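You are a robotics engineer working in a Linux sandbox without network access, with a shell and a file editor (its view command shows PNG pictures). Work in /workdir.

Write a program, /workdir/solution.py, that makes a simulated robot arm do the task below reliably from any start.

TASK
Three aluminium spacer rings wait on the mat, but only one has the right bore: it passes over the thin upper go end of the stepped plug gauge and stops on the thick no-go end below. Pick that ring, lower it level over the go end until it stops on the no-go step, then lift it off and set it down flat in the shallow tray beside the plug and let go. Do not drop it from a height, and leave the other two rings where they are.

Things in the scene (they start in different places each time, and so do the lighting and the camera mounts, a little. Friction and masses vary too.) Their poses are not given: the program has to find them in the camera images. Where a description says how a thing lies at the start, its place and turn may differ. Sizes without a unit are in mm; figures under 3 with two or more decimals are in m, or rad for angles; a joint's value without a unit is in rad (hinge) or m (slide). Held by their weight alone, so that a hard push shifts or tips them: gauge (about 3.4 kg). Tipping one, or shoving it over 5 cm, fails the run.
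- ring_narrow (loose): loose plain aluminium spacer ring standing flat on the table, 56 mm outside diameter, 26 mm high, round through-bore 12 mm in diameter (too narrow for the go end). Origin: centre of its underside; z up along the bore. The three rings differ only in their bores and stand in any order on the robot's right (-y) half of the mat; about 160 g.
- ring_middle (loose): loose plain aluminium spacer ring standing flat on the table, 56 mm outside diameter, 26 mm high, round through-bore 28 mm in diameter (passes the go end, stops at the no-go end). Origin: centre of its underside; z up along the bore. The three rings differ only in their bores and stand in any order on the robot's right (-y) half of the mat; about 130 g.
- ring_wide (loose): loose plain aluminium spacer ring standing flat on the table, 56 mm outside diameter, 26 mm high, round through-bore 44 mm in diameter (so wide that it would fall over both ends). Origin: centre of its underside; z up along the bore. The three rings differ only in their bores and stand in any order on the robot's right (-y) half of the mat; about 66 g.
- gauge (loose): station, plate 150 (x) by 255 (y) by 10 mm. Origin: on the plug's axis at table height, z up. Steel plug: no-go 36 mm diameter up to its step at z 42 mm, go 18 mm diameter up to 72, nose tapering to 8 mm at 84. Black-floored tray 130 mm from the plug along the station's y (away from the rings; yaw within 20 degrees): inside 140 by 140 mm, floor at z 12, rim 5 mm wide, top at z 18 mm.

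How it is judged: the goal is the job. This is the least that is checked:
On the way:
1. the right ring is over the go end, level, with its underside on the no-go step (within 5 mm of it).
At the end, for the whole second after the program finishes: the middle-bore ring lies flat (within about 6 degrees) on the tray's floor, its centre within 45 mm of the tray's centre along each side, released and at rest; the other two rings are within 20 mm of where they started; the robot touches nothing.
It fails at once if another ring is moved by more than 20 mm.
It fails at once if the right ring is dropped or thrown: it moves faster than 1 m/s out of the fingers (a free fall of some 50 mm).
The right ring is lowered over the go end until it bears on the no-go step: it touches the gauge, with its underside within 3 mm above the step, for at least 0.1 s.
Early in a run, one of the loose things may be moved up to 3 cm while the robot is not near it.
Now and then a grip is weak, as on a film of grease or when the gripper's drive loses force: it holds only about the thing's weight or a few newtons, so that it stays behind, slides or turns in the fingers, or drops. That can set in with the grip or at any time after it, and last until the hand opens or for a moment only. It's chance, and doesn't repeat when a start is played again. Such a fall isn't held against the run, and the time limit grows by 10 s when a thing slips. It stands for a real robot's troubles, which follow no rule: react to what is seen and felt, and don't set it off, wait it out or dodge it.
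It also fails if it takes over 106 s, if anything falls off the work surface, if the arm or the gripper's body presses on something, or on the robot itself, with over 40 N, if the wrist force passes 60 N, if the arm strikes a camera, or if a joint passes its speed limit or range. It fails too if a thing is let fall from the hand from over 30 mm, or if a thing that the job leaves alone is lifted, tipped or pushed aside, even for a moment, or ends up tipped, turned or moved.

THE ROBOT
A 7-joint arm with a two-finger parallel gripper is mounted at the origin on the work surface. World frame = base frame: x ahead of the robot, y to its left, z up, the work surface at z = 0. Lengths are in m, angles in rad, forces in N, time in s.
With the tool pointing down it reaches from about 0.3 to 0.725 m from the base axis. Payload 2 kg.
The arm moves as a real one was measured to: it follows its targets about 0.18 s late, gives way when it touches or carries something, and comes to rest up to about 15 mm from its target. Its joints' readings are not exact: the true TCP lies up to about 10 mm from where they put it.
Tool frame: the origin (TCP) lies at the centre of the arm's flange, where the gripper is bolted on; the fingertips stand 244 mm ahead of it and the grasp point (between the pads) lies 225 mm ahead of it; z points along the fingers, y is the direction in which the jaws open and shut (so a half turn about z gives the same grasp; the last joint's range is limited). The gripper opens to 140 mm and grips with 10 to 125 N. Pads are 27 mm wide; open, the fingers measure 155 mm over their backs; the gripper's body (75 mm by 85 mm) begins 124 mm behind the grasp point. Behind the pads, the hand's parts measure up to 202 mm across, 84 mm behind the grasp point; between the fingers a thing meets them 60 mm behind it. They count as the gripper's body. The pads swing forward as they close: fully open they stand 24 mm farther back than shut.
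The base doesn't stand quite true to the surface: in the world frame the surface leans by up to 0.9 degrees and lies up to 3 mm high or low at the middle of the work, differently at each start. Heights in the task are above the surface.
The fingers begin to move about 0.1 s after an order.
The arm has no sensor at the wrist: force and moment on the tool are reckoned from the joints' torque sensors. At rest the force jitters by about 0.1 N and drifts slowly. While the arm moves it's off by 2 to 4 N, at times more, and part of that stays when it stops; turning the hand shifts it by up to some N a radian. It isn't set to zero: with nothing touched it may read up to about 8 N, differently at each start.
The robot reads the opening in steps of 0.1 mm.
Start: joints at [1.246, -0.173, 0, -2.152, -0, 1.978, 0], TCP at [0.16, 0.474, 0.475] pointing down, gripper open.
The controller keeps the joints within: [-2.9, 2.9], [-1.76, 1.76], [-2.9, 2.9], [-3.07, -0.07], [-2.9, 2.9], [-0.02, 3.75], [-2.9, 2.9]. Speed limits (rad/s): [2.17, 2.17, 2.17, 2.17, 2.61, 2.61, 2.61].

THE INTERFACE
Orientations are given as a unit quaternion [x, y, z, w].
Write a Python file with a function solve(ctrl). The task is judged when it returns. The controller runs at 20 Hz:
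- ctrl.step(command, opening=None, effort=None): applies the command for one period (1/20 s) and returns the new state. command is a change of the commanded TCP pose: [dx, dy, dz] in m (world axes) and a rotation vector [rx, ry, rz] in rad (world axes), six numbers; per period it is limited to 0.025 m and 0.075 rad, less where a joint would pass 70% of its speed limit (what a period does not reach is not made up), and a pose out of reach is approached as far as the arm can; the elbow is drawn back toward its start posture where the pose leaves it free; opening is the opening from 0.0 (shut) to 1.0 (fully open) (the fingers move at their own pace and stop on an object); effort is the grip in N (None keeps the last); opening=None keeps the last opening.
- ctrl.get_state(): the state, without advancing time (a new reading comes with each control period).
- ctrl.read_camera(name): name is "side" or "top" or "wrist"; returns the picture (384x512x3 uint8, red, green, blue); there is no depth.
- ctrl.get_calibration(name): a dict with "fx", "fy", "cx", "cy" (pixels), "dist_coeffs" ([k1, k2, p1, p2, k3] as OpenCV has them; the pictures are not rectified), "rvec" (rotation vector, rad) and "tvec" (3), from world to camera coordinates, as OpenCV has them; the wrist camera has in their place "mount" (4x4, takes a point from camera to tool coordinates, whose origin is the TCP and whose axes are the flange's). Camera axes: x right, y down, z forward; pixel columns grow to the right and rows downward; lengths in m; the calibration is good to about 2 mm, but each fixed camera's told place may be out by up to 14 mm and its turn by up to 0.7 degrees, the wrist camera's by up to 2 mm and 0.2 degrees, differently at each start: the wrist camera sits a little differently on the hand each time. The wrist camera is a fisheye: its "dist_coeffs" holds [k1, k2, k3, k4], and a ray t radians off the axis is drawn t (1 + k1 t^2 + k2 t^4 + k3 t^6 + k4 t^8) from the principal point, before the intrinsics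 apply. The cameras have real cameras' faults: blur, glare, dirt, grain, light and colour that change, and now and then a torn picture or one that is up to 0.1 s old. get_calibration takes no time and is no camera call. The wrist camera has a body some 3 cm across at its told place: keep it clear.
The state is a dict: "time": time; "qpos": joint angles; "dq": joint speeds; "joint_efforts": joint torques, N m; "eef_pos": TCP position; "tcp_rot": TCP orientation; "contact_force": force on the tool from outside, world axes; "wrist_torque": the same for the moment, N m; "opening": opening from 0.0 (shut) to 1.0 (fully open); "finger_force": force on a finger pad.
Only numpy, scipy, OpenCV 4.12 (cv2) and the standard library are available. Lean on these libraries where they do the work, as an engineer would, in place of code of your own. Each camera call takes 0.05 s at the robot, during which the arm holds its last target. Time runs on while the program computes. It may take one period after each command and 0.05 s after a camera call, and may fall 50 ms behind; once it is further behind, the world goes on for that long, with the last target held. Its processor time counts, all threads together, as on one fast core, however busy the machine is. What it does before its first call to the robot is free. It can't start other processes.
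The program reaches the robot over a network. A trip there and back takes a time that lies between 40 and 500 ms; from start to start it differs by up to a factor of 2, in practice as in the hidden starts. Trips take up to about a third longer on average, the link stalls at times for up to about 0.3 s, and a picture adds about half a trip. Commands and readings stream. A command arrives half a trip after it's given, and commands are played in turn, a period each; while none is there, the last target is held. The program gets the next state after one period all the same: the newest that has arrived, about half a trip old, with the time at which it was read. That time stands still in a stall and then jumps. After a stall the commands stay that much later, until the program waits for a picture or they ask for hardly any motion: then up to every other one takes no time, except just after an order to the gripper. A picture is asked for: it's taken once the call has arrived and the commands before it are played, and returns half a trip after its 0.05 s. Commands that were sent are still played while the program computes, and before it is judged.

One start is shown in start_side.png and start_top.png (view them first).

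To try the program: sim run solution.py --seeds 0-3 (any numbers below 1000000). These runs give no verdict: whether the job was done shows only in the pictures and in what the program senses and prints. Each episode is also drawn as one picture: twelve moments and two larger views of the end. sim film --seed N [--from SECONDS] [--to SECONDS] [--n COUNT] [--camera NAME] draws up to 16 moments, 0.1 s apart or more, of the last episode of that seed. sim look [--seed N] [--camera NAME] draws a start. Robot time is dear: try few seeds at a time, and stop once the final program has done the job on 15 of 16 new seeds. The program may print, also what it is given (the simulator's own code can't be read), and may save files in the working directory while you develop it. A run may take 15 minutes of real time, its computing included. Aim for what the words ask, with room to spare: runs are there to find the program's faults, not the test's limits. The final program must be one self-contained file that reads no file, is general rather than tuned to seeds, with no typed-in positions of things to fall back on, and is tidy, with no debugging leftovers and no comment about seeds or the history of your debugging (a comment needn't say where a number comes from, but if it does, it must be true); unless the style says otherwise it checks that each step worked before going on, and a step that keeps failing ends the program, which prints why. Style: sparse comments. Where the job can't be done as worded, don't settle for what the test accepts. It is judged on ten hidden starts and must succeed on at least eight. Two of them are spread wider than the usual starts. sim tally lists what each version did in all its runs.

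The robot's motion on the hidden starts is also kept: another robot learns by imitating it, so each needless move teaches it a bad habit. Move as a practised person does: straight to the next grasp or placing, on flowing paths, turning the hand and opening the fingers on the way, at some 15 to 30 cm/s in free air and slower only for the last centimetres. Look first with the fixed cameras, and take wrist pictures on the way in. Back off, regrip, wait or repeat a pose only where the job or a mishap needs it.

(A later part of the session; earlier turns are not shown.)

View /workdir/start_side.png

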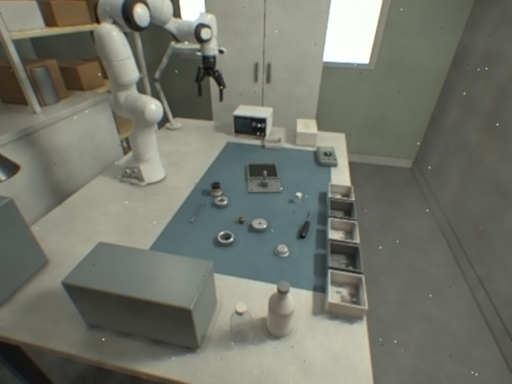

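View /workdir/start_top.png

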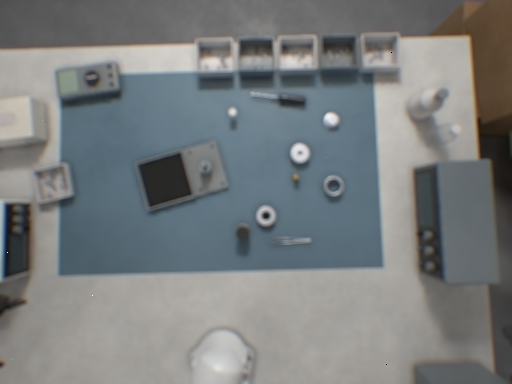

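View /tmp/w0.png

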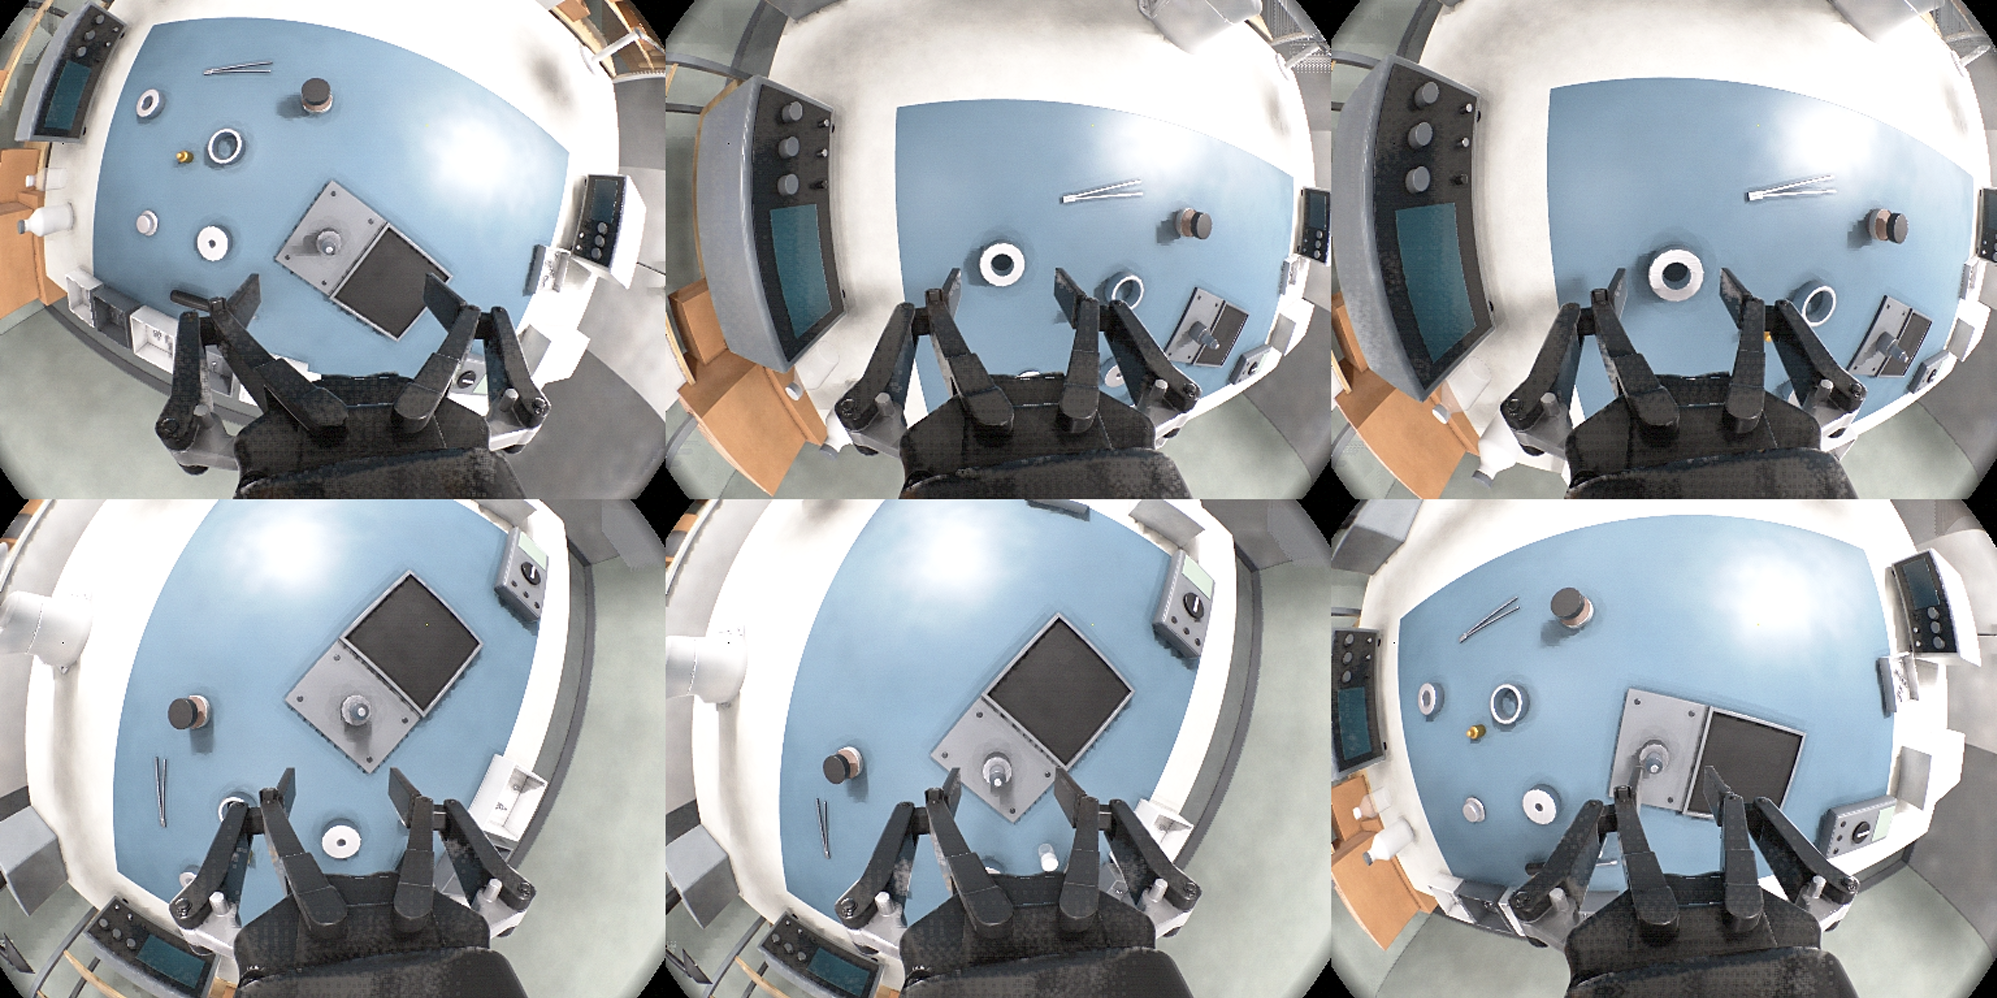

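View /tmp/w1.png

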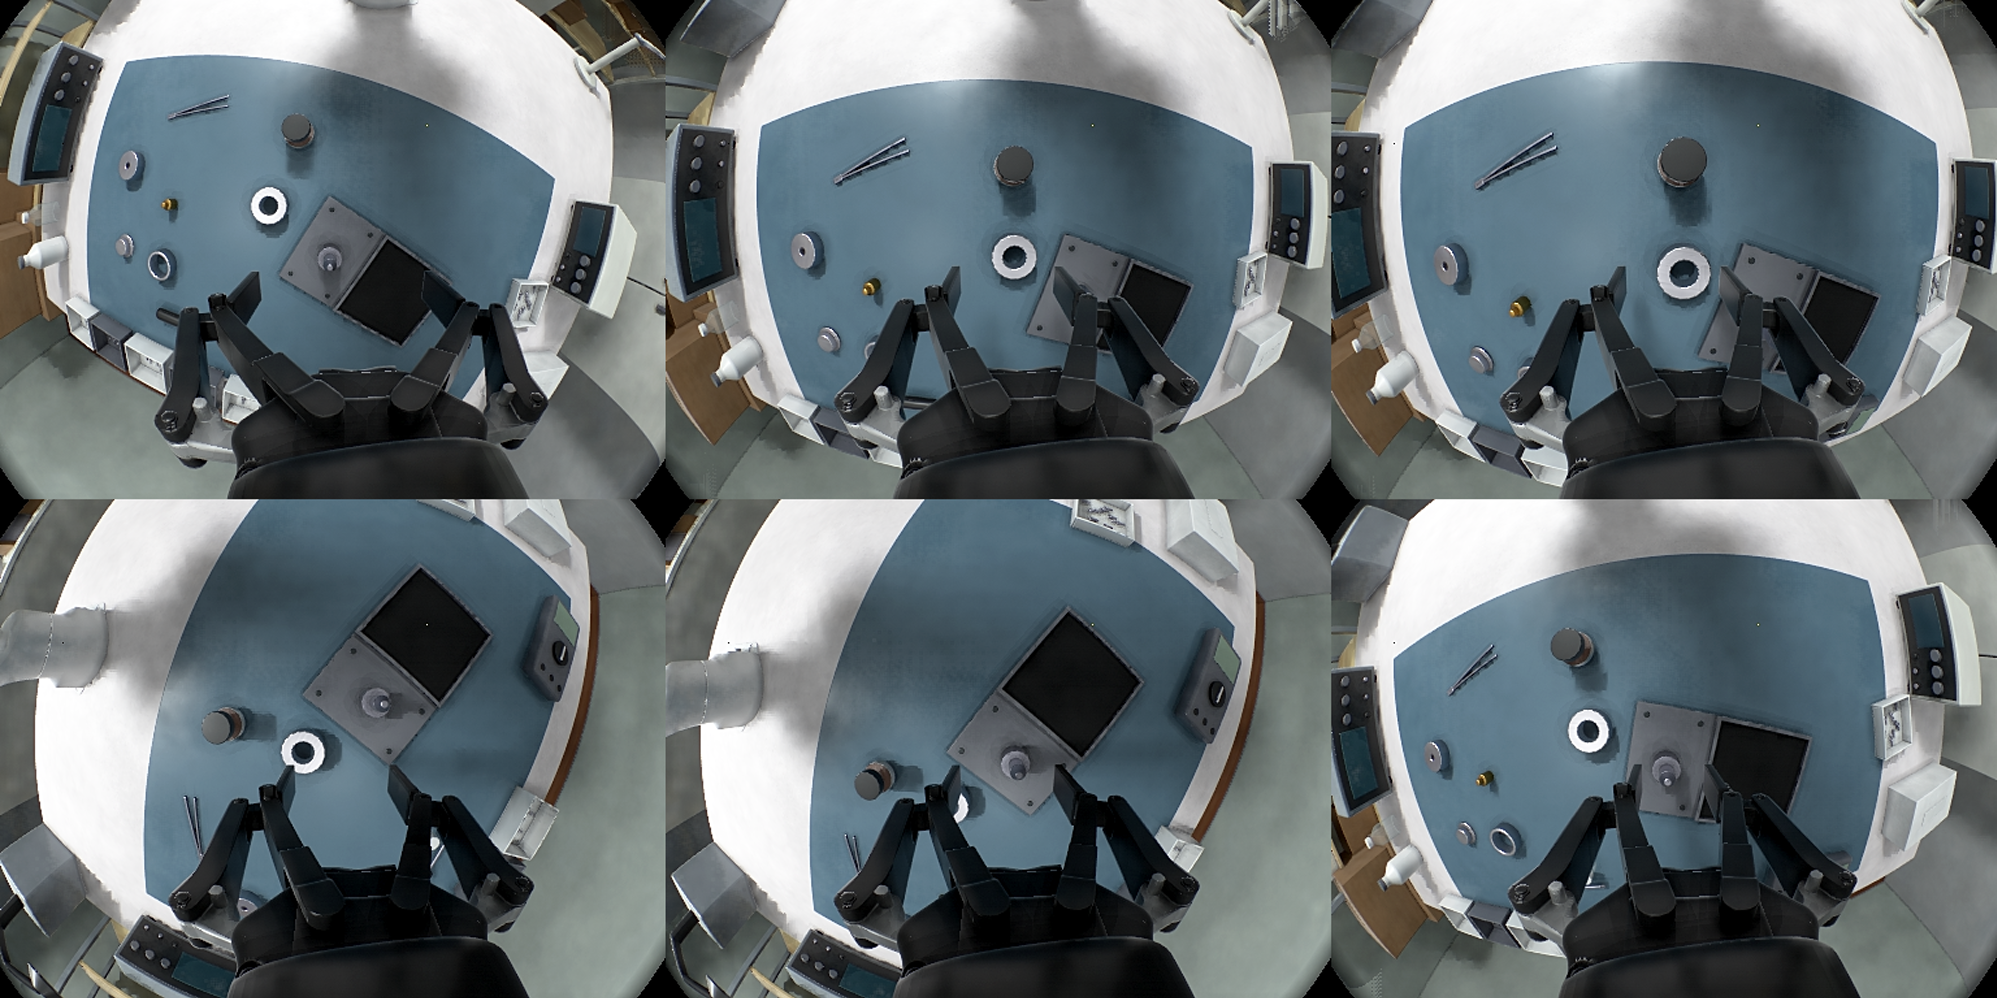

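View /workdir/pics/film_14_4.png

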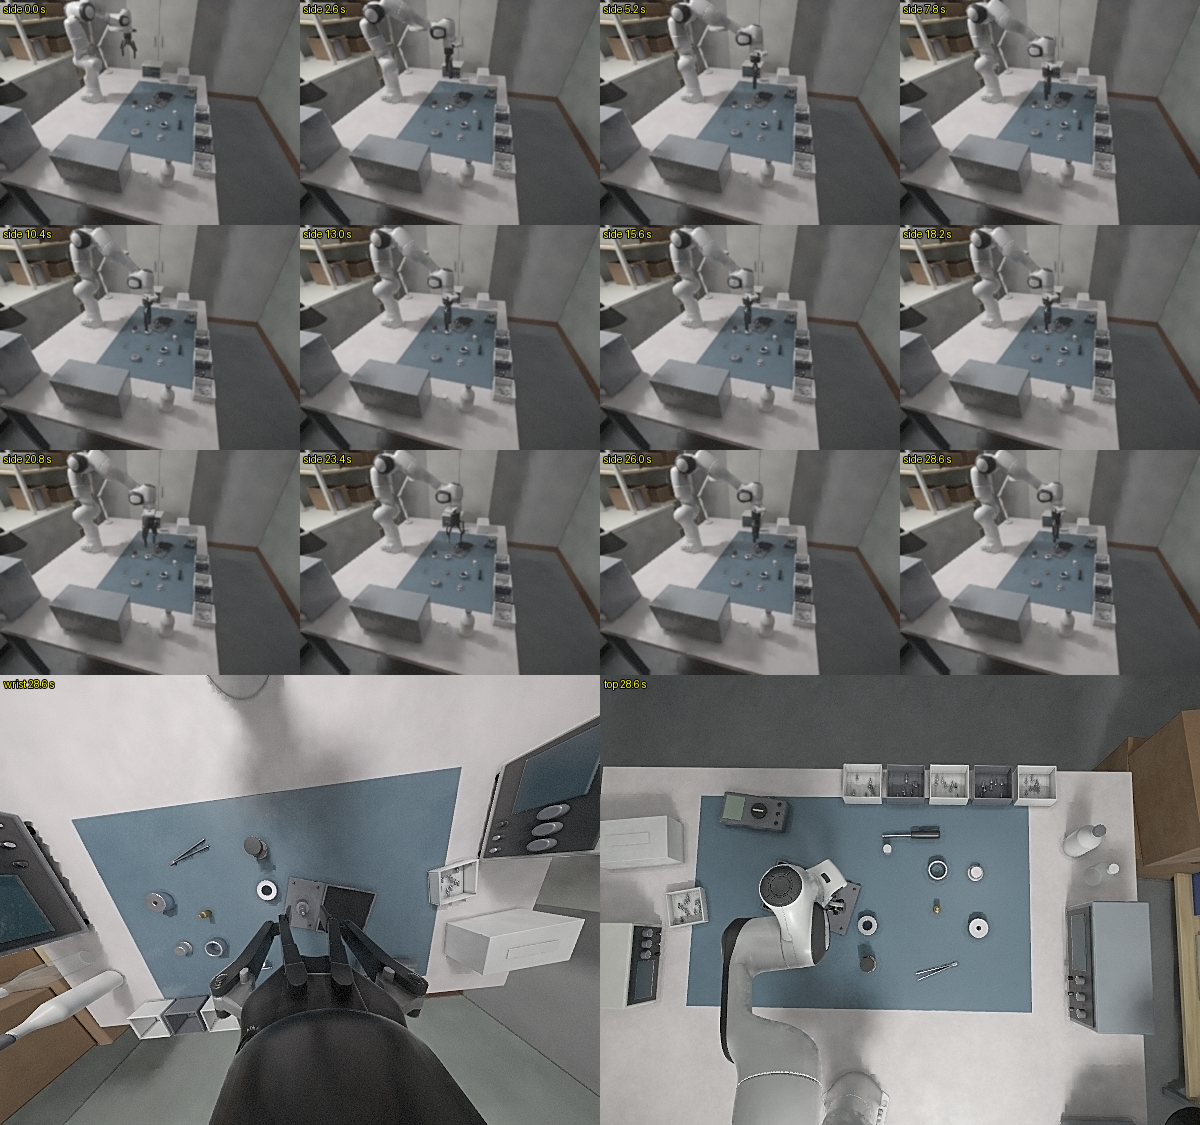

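```bash
cd /workdir; python3 - <<'E'
import pickle,cv2,numpy as np
from scipy.spatial.transform import Rotation as Rot
np.set_printoptions(precision=1,suppress=True,linewidth=200)
for k in(0,1):
    d=pickle.load(open(f'data/m{k}.pkl','rb'))
    print([(p[0],round(p[3]['time'],2),p[4]) for p in d['pics']])
    for i,(p,q,s) in enumerate(d['log']):
        if i%(4 if k==0 else 10): continue
        R=Rot.from_quat(s['tcp_rot']); Rc=Rot.from_quat(q)
        g=s['eef_pos']+R.apply([0,0,.225]); gc=p+Rc.apply([0,0,.225])
        print(i,'%.2f'%s['time'],gc*1e3,'errG',(g-gc)*1e3,'errT',(s['eef_pos']-p)*1e3,'rot mrad',(R*Rc.inv()).as_rotvec()*1e3,'F',s['contact_force'],'%.2f'%s['opening'])
E
```

```bash
cd /workdir; python3 - <<'E'
import pickle,cv2,numpy as np
rows=[]
for k in(0,1):
    d=pickle.load(open(f'data/m{k}.pkl','rb'))
    ims=[p[2][...,::-1] for p in d['pics'] if p[1]=='wrist']
    rows.append(np.hstack([ims[2][160:260,215:315],ims[3][110:210,230:330],ims[4][150:250,210:310]]))
cv2.imwrite('/tmp/a.png',cv2.resize(np.vstack(rows),None,fx=6,fy=6,interpolation=cv2.INTER_CUBIC))
E
```

View /tmp/a.png

```text
[('over gauge', 3.62, 60), ('ring 130', 6.45, 110), ('s', 6.77, 110), ('ring 70', 8.57, 140), ('plug a', 21.24, 386), ('plug b', 23.22, 416), ('plug c', 25.36, 450), ('s', 25.7, 450)]
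0 0.32 [159.7 474.2 250.9] errG [-0.  0. -0.] errT [-0.  0. -0.] rot mrad [0.  0.  0.1] F [ 1.9  1.8 -3.8] 1.00
4 0.53 [163.6 470.4 250.5] errG [-3.9  3.8  0.4] errT [-3.9  3.8  0.4] rot mrad [ 0.  -0.   8.1] F [ 1.9  1.7 -4.1] 1.00
8 0.72 [179.4 454.9 248.7] errG [-19.7  19.4   2.2] errT [-19.7  19.4   2.2] rot mrad [ 0.1 -0.  41.2] F [ 1.9  2.2 -4.3] 1.00
12 0.94 [211.4 423.5 245.1] errG [-44.9  48.3   5.7] errT [-44.6  48.2   5.7] rot mrad [ 0.5  1.2 93.7] F [ 0.9  2.1 -3.9] 1.00
16 1.13 [259.  376.7 239.7] errG [-72.4  82.2   8. ] errT [-70.7  83.1   7.9] rot mrad [ -3.7   8.1 145.7] F [ 0.7  4.7 -5.4] 1.00
20 1.32 [319.  317.8 233. ] errG [-98.  110.5  10.8] errT [-95.3 113.1  10.8] rot mrad [-10.6  13.3 190.4] F [ 1.   4.9 -5.7] 1.00
24 1.54 [385.6 252.4 225.5] errG [-104.8  117.    14. ] errT [-101.6  120.8   14. ] rot mrad [-15.4  15.7 204.2] F [ 3.5  1.7 -5.3] 1.00
28 1.74 [452.2 187.  217.9] errG [-115.8  124.7   15.9] errT [-112.5  127.5   15.9] rot mrad [-10.5  16.  226.5] F [ 4.5  3.4 -5. ] 1.00
32 1.92 [512.1 128.2 211.2] errG [-123.4  125.2   17.8] errT [-121.   125.2   17.8] rot mrad [  1.5  10.5 234. ] F [ 4.8  3.  -4.1] 1.00
36 2.13 [559.8  81.4 205.8] errG [-108.9   95.7   13.8] errT [-108.7   93.5   13.7] rot mrad [  9.9   0.1 188.4] F [ 5.   2.  -5.2] 1.00
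40 2.34 [591.7  50.  202.2] errG [-84.3  64.1  11.2] errT [-85.9  64.4  11.2] rot mrad [ -1.9  -7.1 132.5] F [ 5.5  0.6 -6. ] 1.00
44 2.50 [607.5  34.4 200.4] errG [-63.1  44.8   8.4] errT [-65.3  45.6   8.4] rot mrad [-4.  -9.6 88.3] F [ 5.6  0.3 -5.2] 1.00
48 2.71 [611.4  30.7 200. ] errG [-28.8  15.8   2.5] errT [-32.4  18.1   2.5] rot mrad [-10.3 -15.8  25.5] F [ 6.2 -0.3 -5.5] 1.00
52 2.93 [611.4  30.6 200. ] errG [-8.4 -2.5 -1.4] errT [-11.2   1.6  -1.5] rot mrad [-18.2 -12.7 -11.4] F [ 7.   0.5 -4.7] 1.00
56 3.12 [611.4  30.6 200. ] errG [-3.  -4.3 -1.7] errT [-5.4  0.1 -1.8] rot mrad [-19.3 -10.7 -15. ] F [ 6.3 -0.7 -6. ] 1.00
60 3.67 [611.4  30.6 200. ] errG [-1.5 -0.3 -1.6] errT [-3.5  1.1 -1.6] rot mrad [ -6.   -9.  -11.6] F [ 4.1  0.  -5.3] 1.00
64 3.88 [608.9  24.3 198.9] errG [ 1.2  6.  -0.5] errT [-0.9  7.1 -0.5] rot mrad [-5.  -9.  -6.9] F [ 4.3 -0.6 -5.3] 1.00
68 4.07 [598.8  -0.4 194.5] errG [11.3 31.1  3.7] errT [ 9.3 31.8  3.7] rot mrad [-3.3 -8.7 12.2] F [ 4.1  1.2 -4.7] 0.77
72 4.28 [579.9 -47.  186.2] errG [30.4 70.8 11.5] errT [28.7 70.9 11.5] rot mrad [-0.8 -7.6 35.8] F [ 5.3  1.7 -5.1] 0.60
76 4.47 [ 553.8 -111.3  174.7] errG [ 51.6 107.7  18.2] errT [ 52.3 107.9  18.2] rot mrad [-0.7  3.1 52.7] F [ 5.9  1.6 -4.3] 0.60
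80 4.66 [ 524.2 -184.1  161.7] errG [ 65.8 133.8  22. ] errT [ 69.  134.5  22. ] rot mrad [-2.2 14.6 70.8] F [ 5.9  1.6 -4.7] 0.60
84 4.88 [ 495.9 -253.9  149.3] errG [ 65.5 128.2  22.7] errT [ 69.3 128.8  22.6] rot mrad [-1.9 16.8 66.8] F [ 6.2  1.3 -5.1] 0.60
88 5.08 [ 473.  -310.3  139.2] errG [ 55.3 109.3  20.4] errT [ 58.9 109.5  20.4] rot mrad [-0.6 16.1 53.4] F [ 5.2 -2.4 -3.8] 0.60
92 5.28 [ 458.5 -346.1  132.8] errG [35.4 77.3 17.4] errT [38.7 78.4 17.4] rot mrad [-4.4 15.1 33.1] F [ 5.  -1.3 -5.6] 0.60
96 5.47 [ 452.6 -360.5  130.3] errG [13.2 40.6 13.3] errT [16.7 43.  13.2] rot mrad [-10.7  15.7   9.9] F [ 5.8 -2.2 -4.8] 0.60
100 5.65 [ 452. -362.  130.] errG [-2.6 15.9  5.7] errT [ 1.2 18.1  5.6] rot mrad [-10.   16.6  -9.4] F [ 4.9 -2.8 -4.4] 0.60
104 5.87 [ 452. -362.  130.] errG [-9.5  3.   1.2] errT [-5.5  5.   1.1] rot mrad [ -9.3  17.8 -18.9] F [ 6.6 -1.2 -4.3] 0.60
108 6.08 [ 452. -362.  130.] errG [-6.9  3.9  1.1] errT [-3.6  5.4  1. ] rot mrad [ -6.6  14.5 -15.9] F [ 5.7 -0.4 -5.5] 0.60
112 6.89 [ 452.  -362.   128.4] errG [-4.6  5.4  2.1] errT [-2.5  5.2  2.1] rot mrad [  0.9   9.  -14.6] F [ 5.3 -0.9 -4.5] 0.60
116 7.12 [ 452.  -362.   115.9] errG [-4.4  5.6 14.5] errT [-2.4  5.3 14.5] rot mrad [  1.3   8.8 -14.3] F [ 4.9 -0.4 -4.2] 0.60
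120 7.33 [ 452.  -362.    94.4] errG [-3.4  5.6 34.5] errT [-1.9  5.1 34.5] rot mrad [  2.2   6.6 -13.9] F [ 5.6 -2.5 -4.7] 0.60
124 7.53 [ 452.  -362.    76.2] errG [-1.4  2.9 41.6] errT [ 0.4  3.2 41.5] rot mrad [ -1.2   7.8 -13.8] F [ 6.7 -1.3 -3.1] 0.60
128 7.72 [ 452.  -362.    70.1] errG [-0.4  0.2 25.6] errT [ 2.9  1.5 25.6] rot mrad [ -5.6  14.5 -12.8] F [ 5.9 -1.2 -5.7] 0.60
132 7.92 [ 452. -362.   70.] errG [-0.6 -0.6  6.6] errT [3.9 0.9 6.6] rot mrad [ -6.7  19.9 -11.8] F [ 6.2 -2.5 -6.8] 0.60
136 8.12 [ 452. -362.   70.] errG [-0.  -0.7  1.5] errT [4.2 0.4 1.5] rot mrad [ -4.9  18.9 -12. ] F [ 6.4 -0.9 -4.1] 0.60
140 8.64 [ 452.1 -362.    70.7] errG [ 1.3  0.4 -0.1] errT [ 4.1 -0.1 -0.1] rot mrad [  1.8  12.2 -13.2] F [ 5.3 -1.9 -3.9] 0.60
144 8.82 [ 454.9 -362.    89.3] errG [ -1.4   0.4 -18.7] errT [  1.3  -0.1 -18.7] rot mrad [  2.3  11.7 -13.4] F [ 5.4 -1.8 -4.2] 0.60
148 9.04 [ 455. -362.   90.] errG [ -0.4   0.9 -18.1] errT [  1.6   0.3 -18.1] rot mrad [  2.5   8.7 -12.4] F [ 4.7 -2.4 -6. ] 0.60
152 9.23 [ 455. -362.   90.] errG [ 3.6  1.2 -8.1] errT [ 2.5  1.4 -8.1] rot mrad [ -0.7  -4.9 -10.4] F [ 4.9 -1.7 -4.4] 0.60
156 9.44 [ 455. -362.   90.] errG [ 4.6  1.8 -3.4] errT [ 2.3  1.6 -3.4] rot mrad [  0.6 -10.5 -10.4] F [ 5.2 -1.6 -5.4] 0.60
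160 9.63 [ 455.1 -362.    90. ] errG [ 4.5  2.  -3.6] errT [ 2.   1.5 -3.6] rot mrad [  2.4 -10.9 -10.1] F [ 5.6 -2.2 -5.8] 0.60
164 9.84 [ 457.9 -362.    90. ] errG [ 1.7  2.1 -3.8] errT [-0.8  1.5 -3.8] rot mrad [  3.1 -11.   -8.6] F [ 6.1 -3.1 -4.7] 0.60
168 10.00 [ 458. -362.   90.] errG [ 1.6  2.3 -3.9] errT [-0.9  1.5 -3.9] rot mrad [  3.5 -11.   -7.2] F [ 5.3 -4.  -4.5] 0.60
172 10.22 [ 458. -362.   90.] errG [ 2.5  3.5 -4. ] errT [-0.1  2.5 -4. ] rot mrad [  4.5 -11.5  -3.8] F [ 6.  -2.7 -4.9] 0.60
176 10.44 [ 458. -362.   90.] errG [ 2.9  3.8 -4. ] errT [ 0.3  2.7 -4. ] rot mrad [  4.8 -11.8  -1.5] F [ 6.  -2.3 -4.1] 0.60
180 10.64 [ 458.1 -362.    90. ] errG [ 2.7  3.6 -4. ] errT [ 0.   2.5 -4.1] rot mrad [  4.9 -11.9  -0.5] F [ 6.  -2.3 -4.2] 0.60
184 10.83 [ 460.9 -362.    90. ] errG [-0.1  3.6 -4.1] errT [-2.8  2.4 -4.1] rot mrad [  5.2 -12.    0.6] F [ 5.8 -2.  -3.4] 0.60
188 11.03 [ 461. -362.   90.] errG [ 0.2  3.6 -3.9] errT [-2.6  2.5 -3.9] rot mrad [  5.2 -12.5   2. ] F [ 5.7 -1.8 -4.6] 0.60
192 11.23 [ 461. -362.   90.] errG [ 2.   4.1 -2.9] errT [-1.2  3.  -2.9] rot mrad [  4.8 -14.3   5. ] F [ 4.8 -2.  -5.6] 0.60
196 11.43 [ 461. -362.   90.] errG [ 2.4  4.2 -2.6] errT [-0.9  3.1 -2.6] rot mrad [  4.9 -14.6   6.5] F [ 4.1 -1.7 -5.7] 0.60
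200 11.63 [ 460.9 -362.    90. ] errG [ 2.4  4.1 -2.6] errT [-0.9  2.9 -2.6] rot mrad [  5.  -14.6   7.1] F [ 4.1 -1.6 -5.2] 0.60
204 11.83 [ 458.1 -362.    90. ] errG [ 5.1  4.  -2.7] errT [ 1.8  2.8 -2.7] rot mrad [  5.2 -14.6   7.8] F [ 4.9 -1.6 -5.5] 0.60
208 12.04 [ 458. -362.   90.] errG [ 5.   3.9 -2.7] errT [ 1.8  2.6 -2.7] rot mrad [  5.3 -14.5   8.3] F [ 5.3 -1.8 -5.7] 0.60
212 12.24 [ 458. -362.   90.] errG [ 4.   2.8 -2.8] errT [ 0.9  1.6 -2.8] rot mrad [  5.2 -13.9   6.9] F [ 5.5 -1.1 -4.8] 0.60
216 12.41 [ 458. -362.   90.] errG [ 3.7  2.5 -2.8] errT [ 0.6  1.3 -2.8] rot mrad [  5.3 -13.9   6.8] F [ 4.5 -0.4 -4.5] 0.60
220 12.64 [ 457.9 -362.    90. ] errG [ 4.   2.7 -2.8] errT [ 0.9  1.4 -2.8] rot mrad [  5.5 -14.    7.9] F [ 5.7 -0.3 -4.3] 0.60
224 12.84 [ 455.1 -362.    90. ] errG [ 6.8  2.7 -2.9] errT [ 3.6  1.4 -2.9] rot mrad [  5.6 -14.    8.4] F [ 6.1 -0.3 -4.3] 0.60
228 13.03 [ 455. -362.   90.] errG [ 6.7  2.5 -2.9] errT [ 3.6  1.2 -2.9] rot mrad [  5.7 -13.9   8.6] F [ 6.4 -0.8 -4.3] 0.60
232 13.23 [ 455. -362.   90.] errG [ 5.7  1.4 -2.9] errT [ 2.7  0.2 -2.9] rot mrad [  5.6 -13.4   7. ] F [ 6.1 -1.6 -4.2] 0.60
236 13.44 [ 455. -362.   90.] errG [ 5.4  1.1 -2.9] errT [ 2.4 -0.2 -3. ] rot mrad [  5.7 -13.4   6.8] F [ 4.3 -1.8 -4.5] 0.60
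240 13.63 [ 455.  -361.9   90. ] errG [ 5.6  1.2 -3. ] errT [ 2.6 -0.1 -3. ] rot mrad [  5.8 -13.4   7.5] F [ 4.8 -2.4 -4.4] 0.60
244 13.82 [ 455.  -359.1   90. ] errG [ 5.6 -1.6 -3. ] errT [ 2.5 -2.9 -3. ] rot mrad [  5.9 -13.4   7.9] F [ 5.2 -2.3 -4.6] 0.60
248 14.03 [ 455. -359.   90.] errG [ 5.7 -1.4 -3. ] errT [ 2.7 -2.8 -3. ] rot mrad [  6.1 -13.5   8.7] F [ 5.  -1.2 -4.5] 0.60
252 14.22 [ 455. -359.   90.] errG [ 6.7 -0.1 -3. ] errT [ 3.7 -1.5 -3. ] rot mrad [  6.5 -13.4   9.8] F [ 4.8 -1.1 -3.9] 0.60
256 14.43 [ 455. -359.   90.] errG [ 7.   0.5 -3. ] errT [ 4.1 -1.  -3.1] rot mrad [  6.5 -13.3  10.1] F [ 5.1 -2.3 -4.4] 0.60
260 14.64 [ 455.  -358.9   90. ] errG [ 6.9  0.1 -3. ] errT [ 3.9 -1.4 -3.1] rot mrad [  6.5 -13.3   9.9] F [ 5.  -2.6 -4.8] 0.60
264 14.84 [ 455.  -356.1   90. ] errG [ 6.8 -2.7 -3. ] errT [ 3.9 -4.2 -3.1] rot mrad [  6.5 -13.3   9.9] F [ 5.1 -2.2 -4.8] 0.60
268 15.03 [ 455. -356.   90.] errG [ 7.  -2.5 -3.1] errT [ 4.  -4.  -3.1] rot mrad [  6.6 -13.2   9.8] F [ 5.1 -2.3 -4.5] 0.60
272 15.23 [ 455. -356.   90.] errG [ 8.  -1.  -3.1] errT [ 5.1 -2.6 -3.1] rot mrad [  7.  -13.1  10. ] F [ 5.4 -2.7 -3.6] 0.60
276 15.43 [ 455. -356.   90.] errG [ 8.3 -0.6 -3.1] errT [ 5.4 -2.2 -3.1] rot mrad [  7. -13.  10.] F [ 5.4 -2.9 -4.2] 0.60
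280 15.62 [ 455.  -356.1   90. ] errG [ 8.2 -0.7 -3.1] errT [ 5.3 -2.3 -3.1] rot mrad [  6.9 -12.9   9.8] F [ 5.8 -2.9 -4.5] 0.60
284 15.84 [ 455.  -358.9   90. ] errG [ 8.2  2.1 -3.1] errT [ 5.3  0.5 -3.1] rot mrad [  7.  -12.9   9.8] F [ 6.  -2.6 -4.7] 0.60
288 16.00 [ 455. -359.   90.] errG [ 8.   2.  -3.1] errT [ 5.1  0.4 -3.1] rot mrad [  6.9 -12.9   9.5] F [ 6.  -1.9 -4.4] 0.60
292 16.23 [ 455. -359.   90.] errG [ 6.9  0.5 -3.1] errT [ 4.  -1.  -3.1] rot mrad [  6.6 -12.6   6.9] F [ 5.7 -1.4 -3.6] 0.60
296 16.40 [ 455. -359.   90.] errG [ 6.6  0.2 -3.1] errT [ 3.8 -1.3 -3.1] rot mrad [  6.5 -12.6   6.3] F [ 4.6 -1.8 -3.7] 0.60
300 16.63 [ 455.  -359.1   90. ] errG [ 6.8  0.5 -3.1] errT [ 3.9 -1.  -3.1] rot mrad [  6.6 -12.6   6.9] F [ 5.3 -1.1 -4. ] 0.60
304 16.82 [ 455.  -361.9   90. ] errG [ 6.8  3.3 -3.1] errT [ 4.   1.8 -3.1] rot mrad [  6.6 -12.7   7. ] F [ 5.4 -1.1 -4.3] 0.60
308 17.04 [ 455. -362.   90.] errG [ 6.4  2.9 -3.1] errT [ 3.6  1.5 -3.1] rot mrad [  6.5 -12.6   6.3] F [ 5.5 -1.1 -3.1] 0.60
312 17.23 [ 455. -362.   90.] errG [ 5.4  1.7 -3.1] errT [ 2.6  0.3 -3.2] rot mrad [  6.2 -12.3   4. ] F [ 5.5 -1.8 -4.1] 0.60
316 17.41 [ 455. -362.   90.] errG [ 5.2  1.4 -3.1] errT [ 2.4  0.  -3.1] rot mrad [  6.2 -12.3   3.5] F [ 6.  -2.4 -4.9] 0.60
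320 17.62 [ 455.  -362.    90.1] errG [ 5.4  1.6 -3.2] errT [ 2.6  0.2 -3.2] rot mrad [  6.2 -12.4   4. ] F [ 5.  -3.1 -6.2] 0.60
324 17.84 [ 454.5 -362.    99. ] errG [  5.9   1.6 -12.1] errT [  3.2   0.2 -12.1] rot mrad [  6.2 -12.4   4.1] F [ 4.7 -2.5 -6.1] 0.60
328 18.04 [ 453.2 -362.   120.8] errG [  7.1   1.6 -33.6] errT [  4.3   0.2 -33.7] rot mrad [  6.4 -12.2   4.1] F [ 6.6 -2.2 -5.6] 0.60
332 18.23 [ 452.1 -362.   137.6] errG [  6.8   2.3 -42. ] errT [  4.4   0.6 -42. ] rot mrad [  7.7 -10.9   4.2] F [ 4.9 -2.6 -5.1] 0.60
336 18.38 [ 452. -362.  140.] errG [  6.5   2.2 -29. ] errT [  3.7   0.5 -29. ] rot mrad [  7.6 -12.1   4.1] F [ 6.  -0.7 -3.9] 0.60
340 18.63 [ 454.6 -357.   140. ] errG [ 2.7 -2.5 -4.8] errT [-1.  -3.8 -4.9] rot mrad [  5.7 -16.2  22.5] F [ 5.3 -0.8 -5.1] 0.60
344 18.84 [ 464.6 -337.3  140. ] errG [ -7.8 -21.2  -2.3] errT [-11.3 -22.7  -2.3] rot mrad [  5.9 -16.   98.2] F [ 5.1 -2.  -5.2] 0.60
348 19.01 [ 483.5 -300.2  140. ] errG [-24.3 -54.7  -2.3] errT [-27.8 -56.6  -2.4] rot mrad [  6.6 -16.4 222. ] F [ 4.4 -2.3 -4.6] 0.60
352 19.23 [ 509.6 -249.   140. ] errG [-36.5 -86.   -2.5] errT [-40.1 -89.   -2.6] rot mrad [ 10.4 -17.8 331.6] F [ 3.8 -3.3 -4.3] 0.60
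356 19.39 [ 539.2 -191.1  140. ] errG [ -47.  -114.4   -2.6] errT [ -50.5 -118.2   -2.6] rot mrad [ 13.1 -18.9 447.5] F [ 5.8 -4.5 -3.5] 0.60
360 19.62 [ 567.5 -135.4  140. ] errG [ -42.  -107.    -2.4] errT [ -45.1 -111.6   -2.5] rot mrad [ 17.2 -18.4 446.6] F [ 5.2 -4.6 -4. ] 0.60
364 19.84 [590.4 -90.5 140. ] errG [-38.6 -84.1  -2.2] errT [-41.1 -89.   -2.2] rot mrad [ 19.2 -15.5 388.2] F [ 4.6 -4.7 -4.8] 0.60
368 20.04 [605. -62. 140.] errG [-34.1 -55.9   0.2] errT [-37.2 -60.1   0.2] rot mrad [ 16.4 -16.3 293.7] F [ 3.9 -4.  -3.8] 0.60
372 20.24 [610.8 -50.5 140. ] errG [-22.7 -27.1   2.1] errT [-26.1 -30.9   2.1] rot mrad [ 15.6 -16.5 177.1] F [ 4.2 -6.1 -5.5] 0.60
376 20.43 [611.4 -49.4 140. ] errG [-11.1  -4.5   1. ] errT [-14.   -8.5   1. ] rot mrad [ 17.2 -13.7  78.7] F [ 4.8 -6.9 -5.2] 0.60
380 20.64 [611.4 -49.4 140. ] errG [-4.6  5.9 -0.2] errT [-7.   1.6 -0.3] rot mrad [ 19.  -11.   28.4] F [ 4.4 -7.2 -6.1] 0.60
384 20.84 [611.4 -49.4 140. ] errG [-3.3  4.8 -0.3] errT [-5.6  0.8 -0.3] rot mrad [ 17.9 -10.   15.1] F [ 2.8 -7.8 -4.2] 0.60
388 21.38 [611.4 -47.2 140. ] errG [-3.2  1.  -0. ] errT [-5.4 -2.2 -0.1] rot mrad [14.1 -9.5 12.5] F [ 2.4 -6.  -3.8] 0.60
392 21.59 [611.4 -30.6 140. ] errG [ -3.3 -15.8  -0. ] errT [ -5.3 -18.9  -0.1] rot mrad [13.7 -9.4 12.5] F [ 2.9 -6.2 -4.6] 0.60
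396 21.79 [611.4  -1.9 140. ] errG [ -3.  -40.8  -0.1] errT [ -5.1 -43.8  -0.1] rot mrad [13.3 -9.2 12.3] F [ 3.5 -6.3 -4.1] 0.60
400 22.00 [611.4  22.4 140. ] errG [ -2.1 -45.8  -0.1] errT [ -4.  -48.9  -0.1] rot mrad [13.6 -8.5 12.8] F [ 3.4 -8.2 -4.9] 0.60
404 22.15 [611.4  30.5 140. ] errG [ -1.6 -31.8  -0.1] errT [ -3.4 -35.   -0.1] rot mrad [14.2 -7.9 14.1] F [ 3.5 -6.7 -4.2] 0.60
408 22.37 [611.4  30.6 140. ] errG [-2.2 -4.  -0. ] errT [-3.8 -7.5 -0.1] rot mrad [15.5 -7.4 15.3] F [ 3.  -4.4 -4.3] 0.60
412 22.60 [611.4  30.6 140. ] errG [-2.5  2.4 -0. ] errT [-4.1 -1.1 -0.1] rot mrad [15.6 -7.2 13. ] F [ 3.4 -7.6 -4.9] 0.60
416 23.27 [611.4  30.6 140. ] errG [-2.5  2.  -0.1] errT [-4.1 -1.1 -0.2] rot mrad [13.7 -7.  11. ] F [ 3.1 -7.6 -5.1] 0.60
420 23.46 [611.4  30.6 140. ] errG [-2.6  2.  -0.2] errT [-4.1 -1.  -0.2] rot mrad [ 13.6  -6.5 -65.5] F [ 3.1 -7.4 -4.7] 0.60
424 23.65 [611.4  30.6 140. ] errG [-2.6  2.1 -0.2] errT [-4.1 -0.8 -0.2] rot mrad [  14.    -4.7 -318. ] F [ 2.7 -8.6 -4.4] 0.40
428 23.88 [611.4  30.6 140. ] errG [-2.7  3.4 -0.2] errT [-4.2  0.8 -0.2] rot mrad [  13.4   -3.3 -586.4] F [ 3.3 -6.8 -3.9] 0.40
432 24.04 [611.4  30.6 140. ] errG [-2.6  3.  -0.2] errT [-4.2  1.1 -0.2] rot mrad [  10.4   -3.9 -714.5] F [ 5.  -6.4 -5.6] 0.40
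436 24.06 [611.4  30.6 140. ] errG [-2.6  3.  -0.2] errT [-4.2  1.3 -0.2] rot mrad [  10.4   -3.4 -855.2] F [ 3.9 -7.2 -5.9] 0.40
440 24.48 [611.4  30.6 140. ] errG [-2.5  4.1  0.2] errT [-4.3  2.6  0.1] rot mrad [   8.4   -6.4 -410.9] F [ 4.7 -3.4 -4.8] 0.40
444 24.66 [611.4  30.6 140. ] errG [-2.5  3.9  0.3] errT [-4.3  2.5  0.3] rot mrad [   7.    -7.3 -264.3] F [ 5.2 -2.4 -3.8] 0.40
448 24.88 [611.4  30.6 140. ] errG [-2.5  3.9  0.3] errT [-4.3  2.5  0.3] rot mrad [   7.    -7.7 -153.7] F [ 4.7 -2.5 -4.8] 0.40
[('over gauge', 3.88, 60), ('ring 130', 7.0, 110), ('s', 7.49, 110), ('ring 70', 9.55, 140), ('plug a', 22.34, 386), ('plug b', 24.39, 416), ('plug c', 26.58, 450), ('s', 27.12, 450)]
0 0.42 [159.7 474.2 250.9] errG [-0.  0.  0.] errT [-0.  0.  0.] rot mrad [-0.  -0.   0.1] F [-4.4 -1.3 -1. ] 1.00
10 0.93 [186.9 444.3 247.1] errG [-27.3  29.9   3.8] errT [-27.3  29.9   3.8] rot mrad [ 0.1 -0.1 70.4] F [-4.4 -0.9 -1.1] 1.00
20 1.43 [288.8 332.6 233. ] errG [-100.3  122.4   13.5] errT [-98.1 123.8  13.5] rot mrad [ -5.1  10.1 264.4] F [-4.   0.9 -0.2] 1.00
30 1.93 [422.1 186.3 214.4] errG [-127.1  153.7   20.8] errT [-123.2  157.2   20.7] rot mrad [-12.8  19.5 329.4] F [-3.  -0.9 -1. ] 1.00
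40 2.41 [509.8  89.9 202.2] errG [-103.6  112.6   17.7] errT [-101.5  110.9   17.7] rot mrad [  8.7   8.6 237.7] F [-4.5  1.3 -1.3] 1.00
50 2.91 [525.8  72.4 200. ] errG [-31.6  19.3   4.1] errT [-32.5  21.8   4. ] rot mrad [-11.1  -3.8  42.6] F [-3.2  2.  -0.6] 1.00
60 3.93 [525.8  72.3 200. ] errG [-4.5 -3.6  0.1] errT [-5.2  0.6  0.1] rot mrad [-18.6  -3.1 -18.2] F [-2.7  3.1 -0.8] 1.00
70 4.47 [519.5  58.1 190.8] errG [ 1.8 10.6  9.3] errT [ 1.1 14.8  9.3] rot mrad [-18.9  -2.8  21. ] F [-2.9  2.7 -1. ] 0.93
80 4.96 [499.7  13.1 161.7] errG [22.  45.6 35.9] errT [22.4 50.6 35.8] rot mrad [-21.9   3.3 126.6] F [-3.7  1.9 -0.1] 0.60
90 5.47 [481.8 -27.4 135.5] errG [27.3 40.5 30.4] errT [31.  45.3 30.3] rot mrad [-20.   18.1 148.1] F [-2.1  2.  -1.3] 0.60
100 5.97 [478. -36. 130.] errG [12.1  6.5  5.9] errT [16.8  9.9  5.8] rot mrad [-14.5  21.5  55.3] F [-2.3  2.5 -1.1] 0.60
110 7.54 [478.  -36.  129.9] errG [ 5.2 -5.2 -1.6] errT [ 9.5 -1.3 -1.6] rot mrad [-17.2  18.9  19.4] F [-2.   1.3  0.1] 0.60
120 8.07 [478.  -36.   94.4] errG [ 5.2 -5.1 33.6] errT [ 9.3 -1.2 33.5] rot mrad [-17.4  18.3  19.3] F [-1.9  2.2 -0.4] 0.60
130 8.56 [478. -36.  70.] errG [ 1.2 -3.2 32.8] errT [ 2.9 -0.1 32.8] rot mrad [-13.7   7.8  12.9] F [-3.3  1.5 -0.5] 0.60
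140 9.60 [478.1 -36.   70.7] errG [ 0.9 -3.4  1. ] errT [3.6 0.1 1. ] rot mrad [-15.4  11.9   7.2] F [-3.4  2.5  0. ] 0.60
150 10.02 [481. -36.  90.] errG [ -2.   -3.4 -18.3] errT [  0.7   0.1 -18.4] rot mrad [-15.4  11.9   7.2] F [-3.1  2.4 -0.2] 0.60
160 10.57 [481.1 -36.   90. ] errG [ 2.2 -2.8 -5. ] errT [ 1.3  0.3 -5. ] rot mrad [-13.8  -4.1   7.2] F [-3.9  3.2 -0.2] 0.60
170 11.09 [484. -36.  90.] errG [-0.8 -2.8 -5. ] errT [-1.6  0.3 -5. ] rot mrad [-13.9  -3.8   7.3] F [-4.   3.1 -0.5] 0.60
180 11.57 [484.1 -36.   90. ] errG [ 0.2 -2.7 -4.2] errT [-1.1  0.5 -4.2] rot mrad [-14.2  -5.6   7.7] F [-4.5  3.8 -0.3] 0.60
190 12.09 [487. -36.  90.] errG [-2.5 -2.7 -4. ] errT [-3.8  0.5 -4.1] rot mrad [-14.3  -5.8   7.7] F [-3.3  3.4 -1.2] 0.60
200 12.60 [486.9 -36.   90. ] errG [-0.6 -2.8 -2.3] errT [-2.4  0.5 -2.3] rot mrad [-14.6  -7.7   8. ] F [-3.   4.1 -0.7] 0.60
210 13.06 [484. -36.  90.] errG [ 2.2 -2.8 -2.3] errT [ 0.5  0.5 -2.3] rot mrad [-14.7  -7.5   8. ] F [-3.5  4.  -0.5] 0.60
220 13.59 [483.9 -36.   90. ] errG [ 1.8 -2.9 -2.4] errT [ 0.4  0.3 -2.5] rot mrad [-14.6  -6.    7.5] F [-2.7  4.6  0.5] 0.60
230 14.02 [481. -36.  90.] errG [ 4.7 -2.9 -2.4] errT [ 3.3  0.4 -2.5] rot mrad [-14.7  -6.    7.6] F [-2.5  4.5  0.6] 0.60
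240 14.59 [481.  -35.9  90. ] errG [ 4.1 -3.2 -2.6] errT [ 3.1  0.  -2.6] rot mrad [-14.6  -4.3   7.1] F [-2.6  4.5 -0.6] 0.60
250 15.07 [481. -33.  90.] errG [ 4.1 -6.1 -2.6] errT [ 3.2 -2.8 -2.6] rot mrad [-14.6  -4.3   7.3] F [-2.5  4.  -0.4] 0.60
260 15.60 [481.  -32.9  90. ] errG [ 4.3 -3.5 -2.6] errT [ 3.3 -0.2 -2.6] rot mrad [-14.7  -4.3  12.9] F [-3.6  2.9 -0. ] 0.60
270 16.02 [481. -30.  90.] errG [ 4.3 -6.5 -2.6] errT [ 3.3 -3.2 -2.6] rot mrad [-14.7  -4.3  12.6] F [-3.8  2.7  0.3] 0.60
280 16.59 [481.  -30.1  90. ] errG [ 4.5 -3.7 -2.6] errT [ 3.5 -0.5 -2.6] rot mrad [-14.4  -4.2  17.7] F [-4.   1.7 -0.3] 0.60
290 17.09 [481. -33.  90.] errG [ 4.4 -1.  -2.6] errT [ 3.5  2.2 -2.6] rot mrad [-14.4  -4.2  17.2] F [-4.4  2.4 -0. ] 0.60
300 17.59 [481.  -33.1  90. ] errG [ 4.3 -3.2 -2.6] errT [ 3.3  0.  -2.6] rot mrad [-14.4  -4.1  12.5] F [-2.5  3.2 -0.7] 0.60
310 18.09 [481. -36.  90.] errG [ 4.2 -0.6 -2.6] errT [ 3.3  2.7 -2.6] rot mrad [-14.4  -4.1  11.9] F [-1.9  2.8 -0.9] 0.60
320 18.57 [481.  -36.   90.1] errG [ 4.1 -2.9 -2.7] errT [ 3.1  0.3 -2.7] rot mrad [-14.4  -4.1   7.1] F [-1.9  1.6 -1.3] 0.60
330 19.06 [478.5 -36.  131. ] errG [  6.5  -2.9 -43.6] errT [  5.6   0.3 -43.7] rot mrad [-14.4  -3.9   7. ] F [-2.   1.9 -1.4] 0.60
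340 19.59 [478.8 -35.5 140. ] errG [  3.4  -3.6 -15.9] errT [  2.9  -0.4 -15.9] rot mrad [-14.4  -2.1  24.7] F [-3.2  3.3 -1.7] 0.60
350 20.09 [491.2 -28.2 140. ] errG [-10.6 -11.   -3.3] errT [-11.8  -7.8  -3.4] rot mrad [-14.6  -2.9 323.1] F [-3.6  2.7 -1.4] 0.60
360 20.57 [512.7 -15.4 140. ] errG [-25.2 -16.6   0.5] errT [-28.1 -13.6   0.5] rot mrad [-16.7  -8.7 583.6] F [-3.6  2.5 -1. ] 0.60
370 21.09 [525.1  -8.1 140. ] errG [-16.4 -11.6   0.1] errT [-19.3  -8.6   0.1] rot mrad [-15.7 -10.4 355.5] F [-2.7  4.9  0.5] 0.60
380 21.56 [525.8  -7.6 140. ] errG [-4.5 -6.8 -0.5] errT [-6.9 -4.  -0.5] rot mrad [-12.7 -10.2  63.9] F [-1.8  3.9  0. ] 0.60
390 22.57 [525.8   0.6 140. ] errG [ -2.9 -13.6  -0.5] errT [ -5.  -10.8  -0.5] rot mrad [-12.2  -9.4  18.5] F [-0.3  4.7 -0.1] 0.60
400 23.10 [525.8  64.1 140. ] errG [ -2.7 -67.4  -0.5] errT [ -4.9 -64.7  -0.5] rot mrad [-12.   -9.6  17.7] F [-0.2  2.7 -0.1] 0.60
410 23.58 [525.8  72.4 140. ] errG [ -2.7 -13.3  -0.3] errT [ -5.3 -11.   -0.3] rot mrad [-10.1 -11.6  22.5] F [-1.   3.9 -1.9] 0.60
420 24.64 [525.8  72.4 140. ] errG [-2.2 -4.4 -0.5] errT [-4.7 -2.3 -0.5] rot mrad [ -9.1 -11.3 -58.8] F [-1.6  3.5 -0.3] 0.60
430 25.06 [525.8  72.4 140. ] errG [-2.6 -2.4 -0.5] errT [-5.  -0.3 -0.5] rot mrad [  -4.6  -14.1 -812.6] F [-0.1  3.5 -0.5] 0.40
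440 25.64 [525.8  72.4 140. ] errG [-2.5 -1.3 -0.3] errT [-5.   0.8 -0.3] rot mrad [  -6.5  -13.3 -495. ] F [-1.9  4.5 -0.7] 0.40
```

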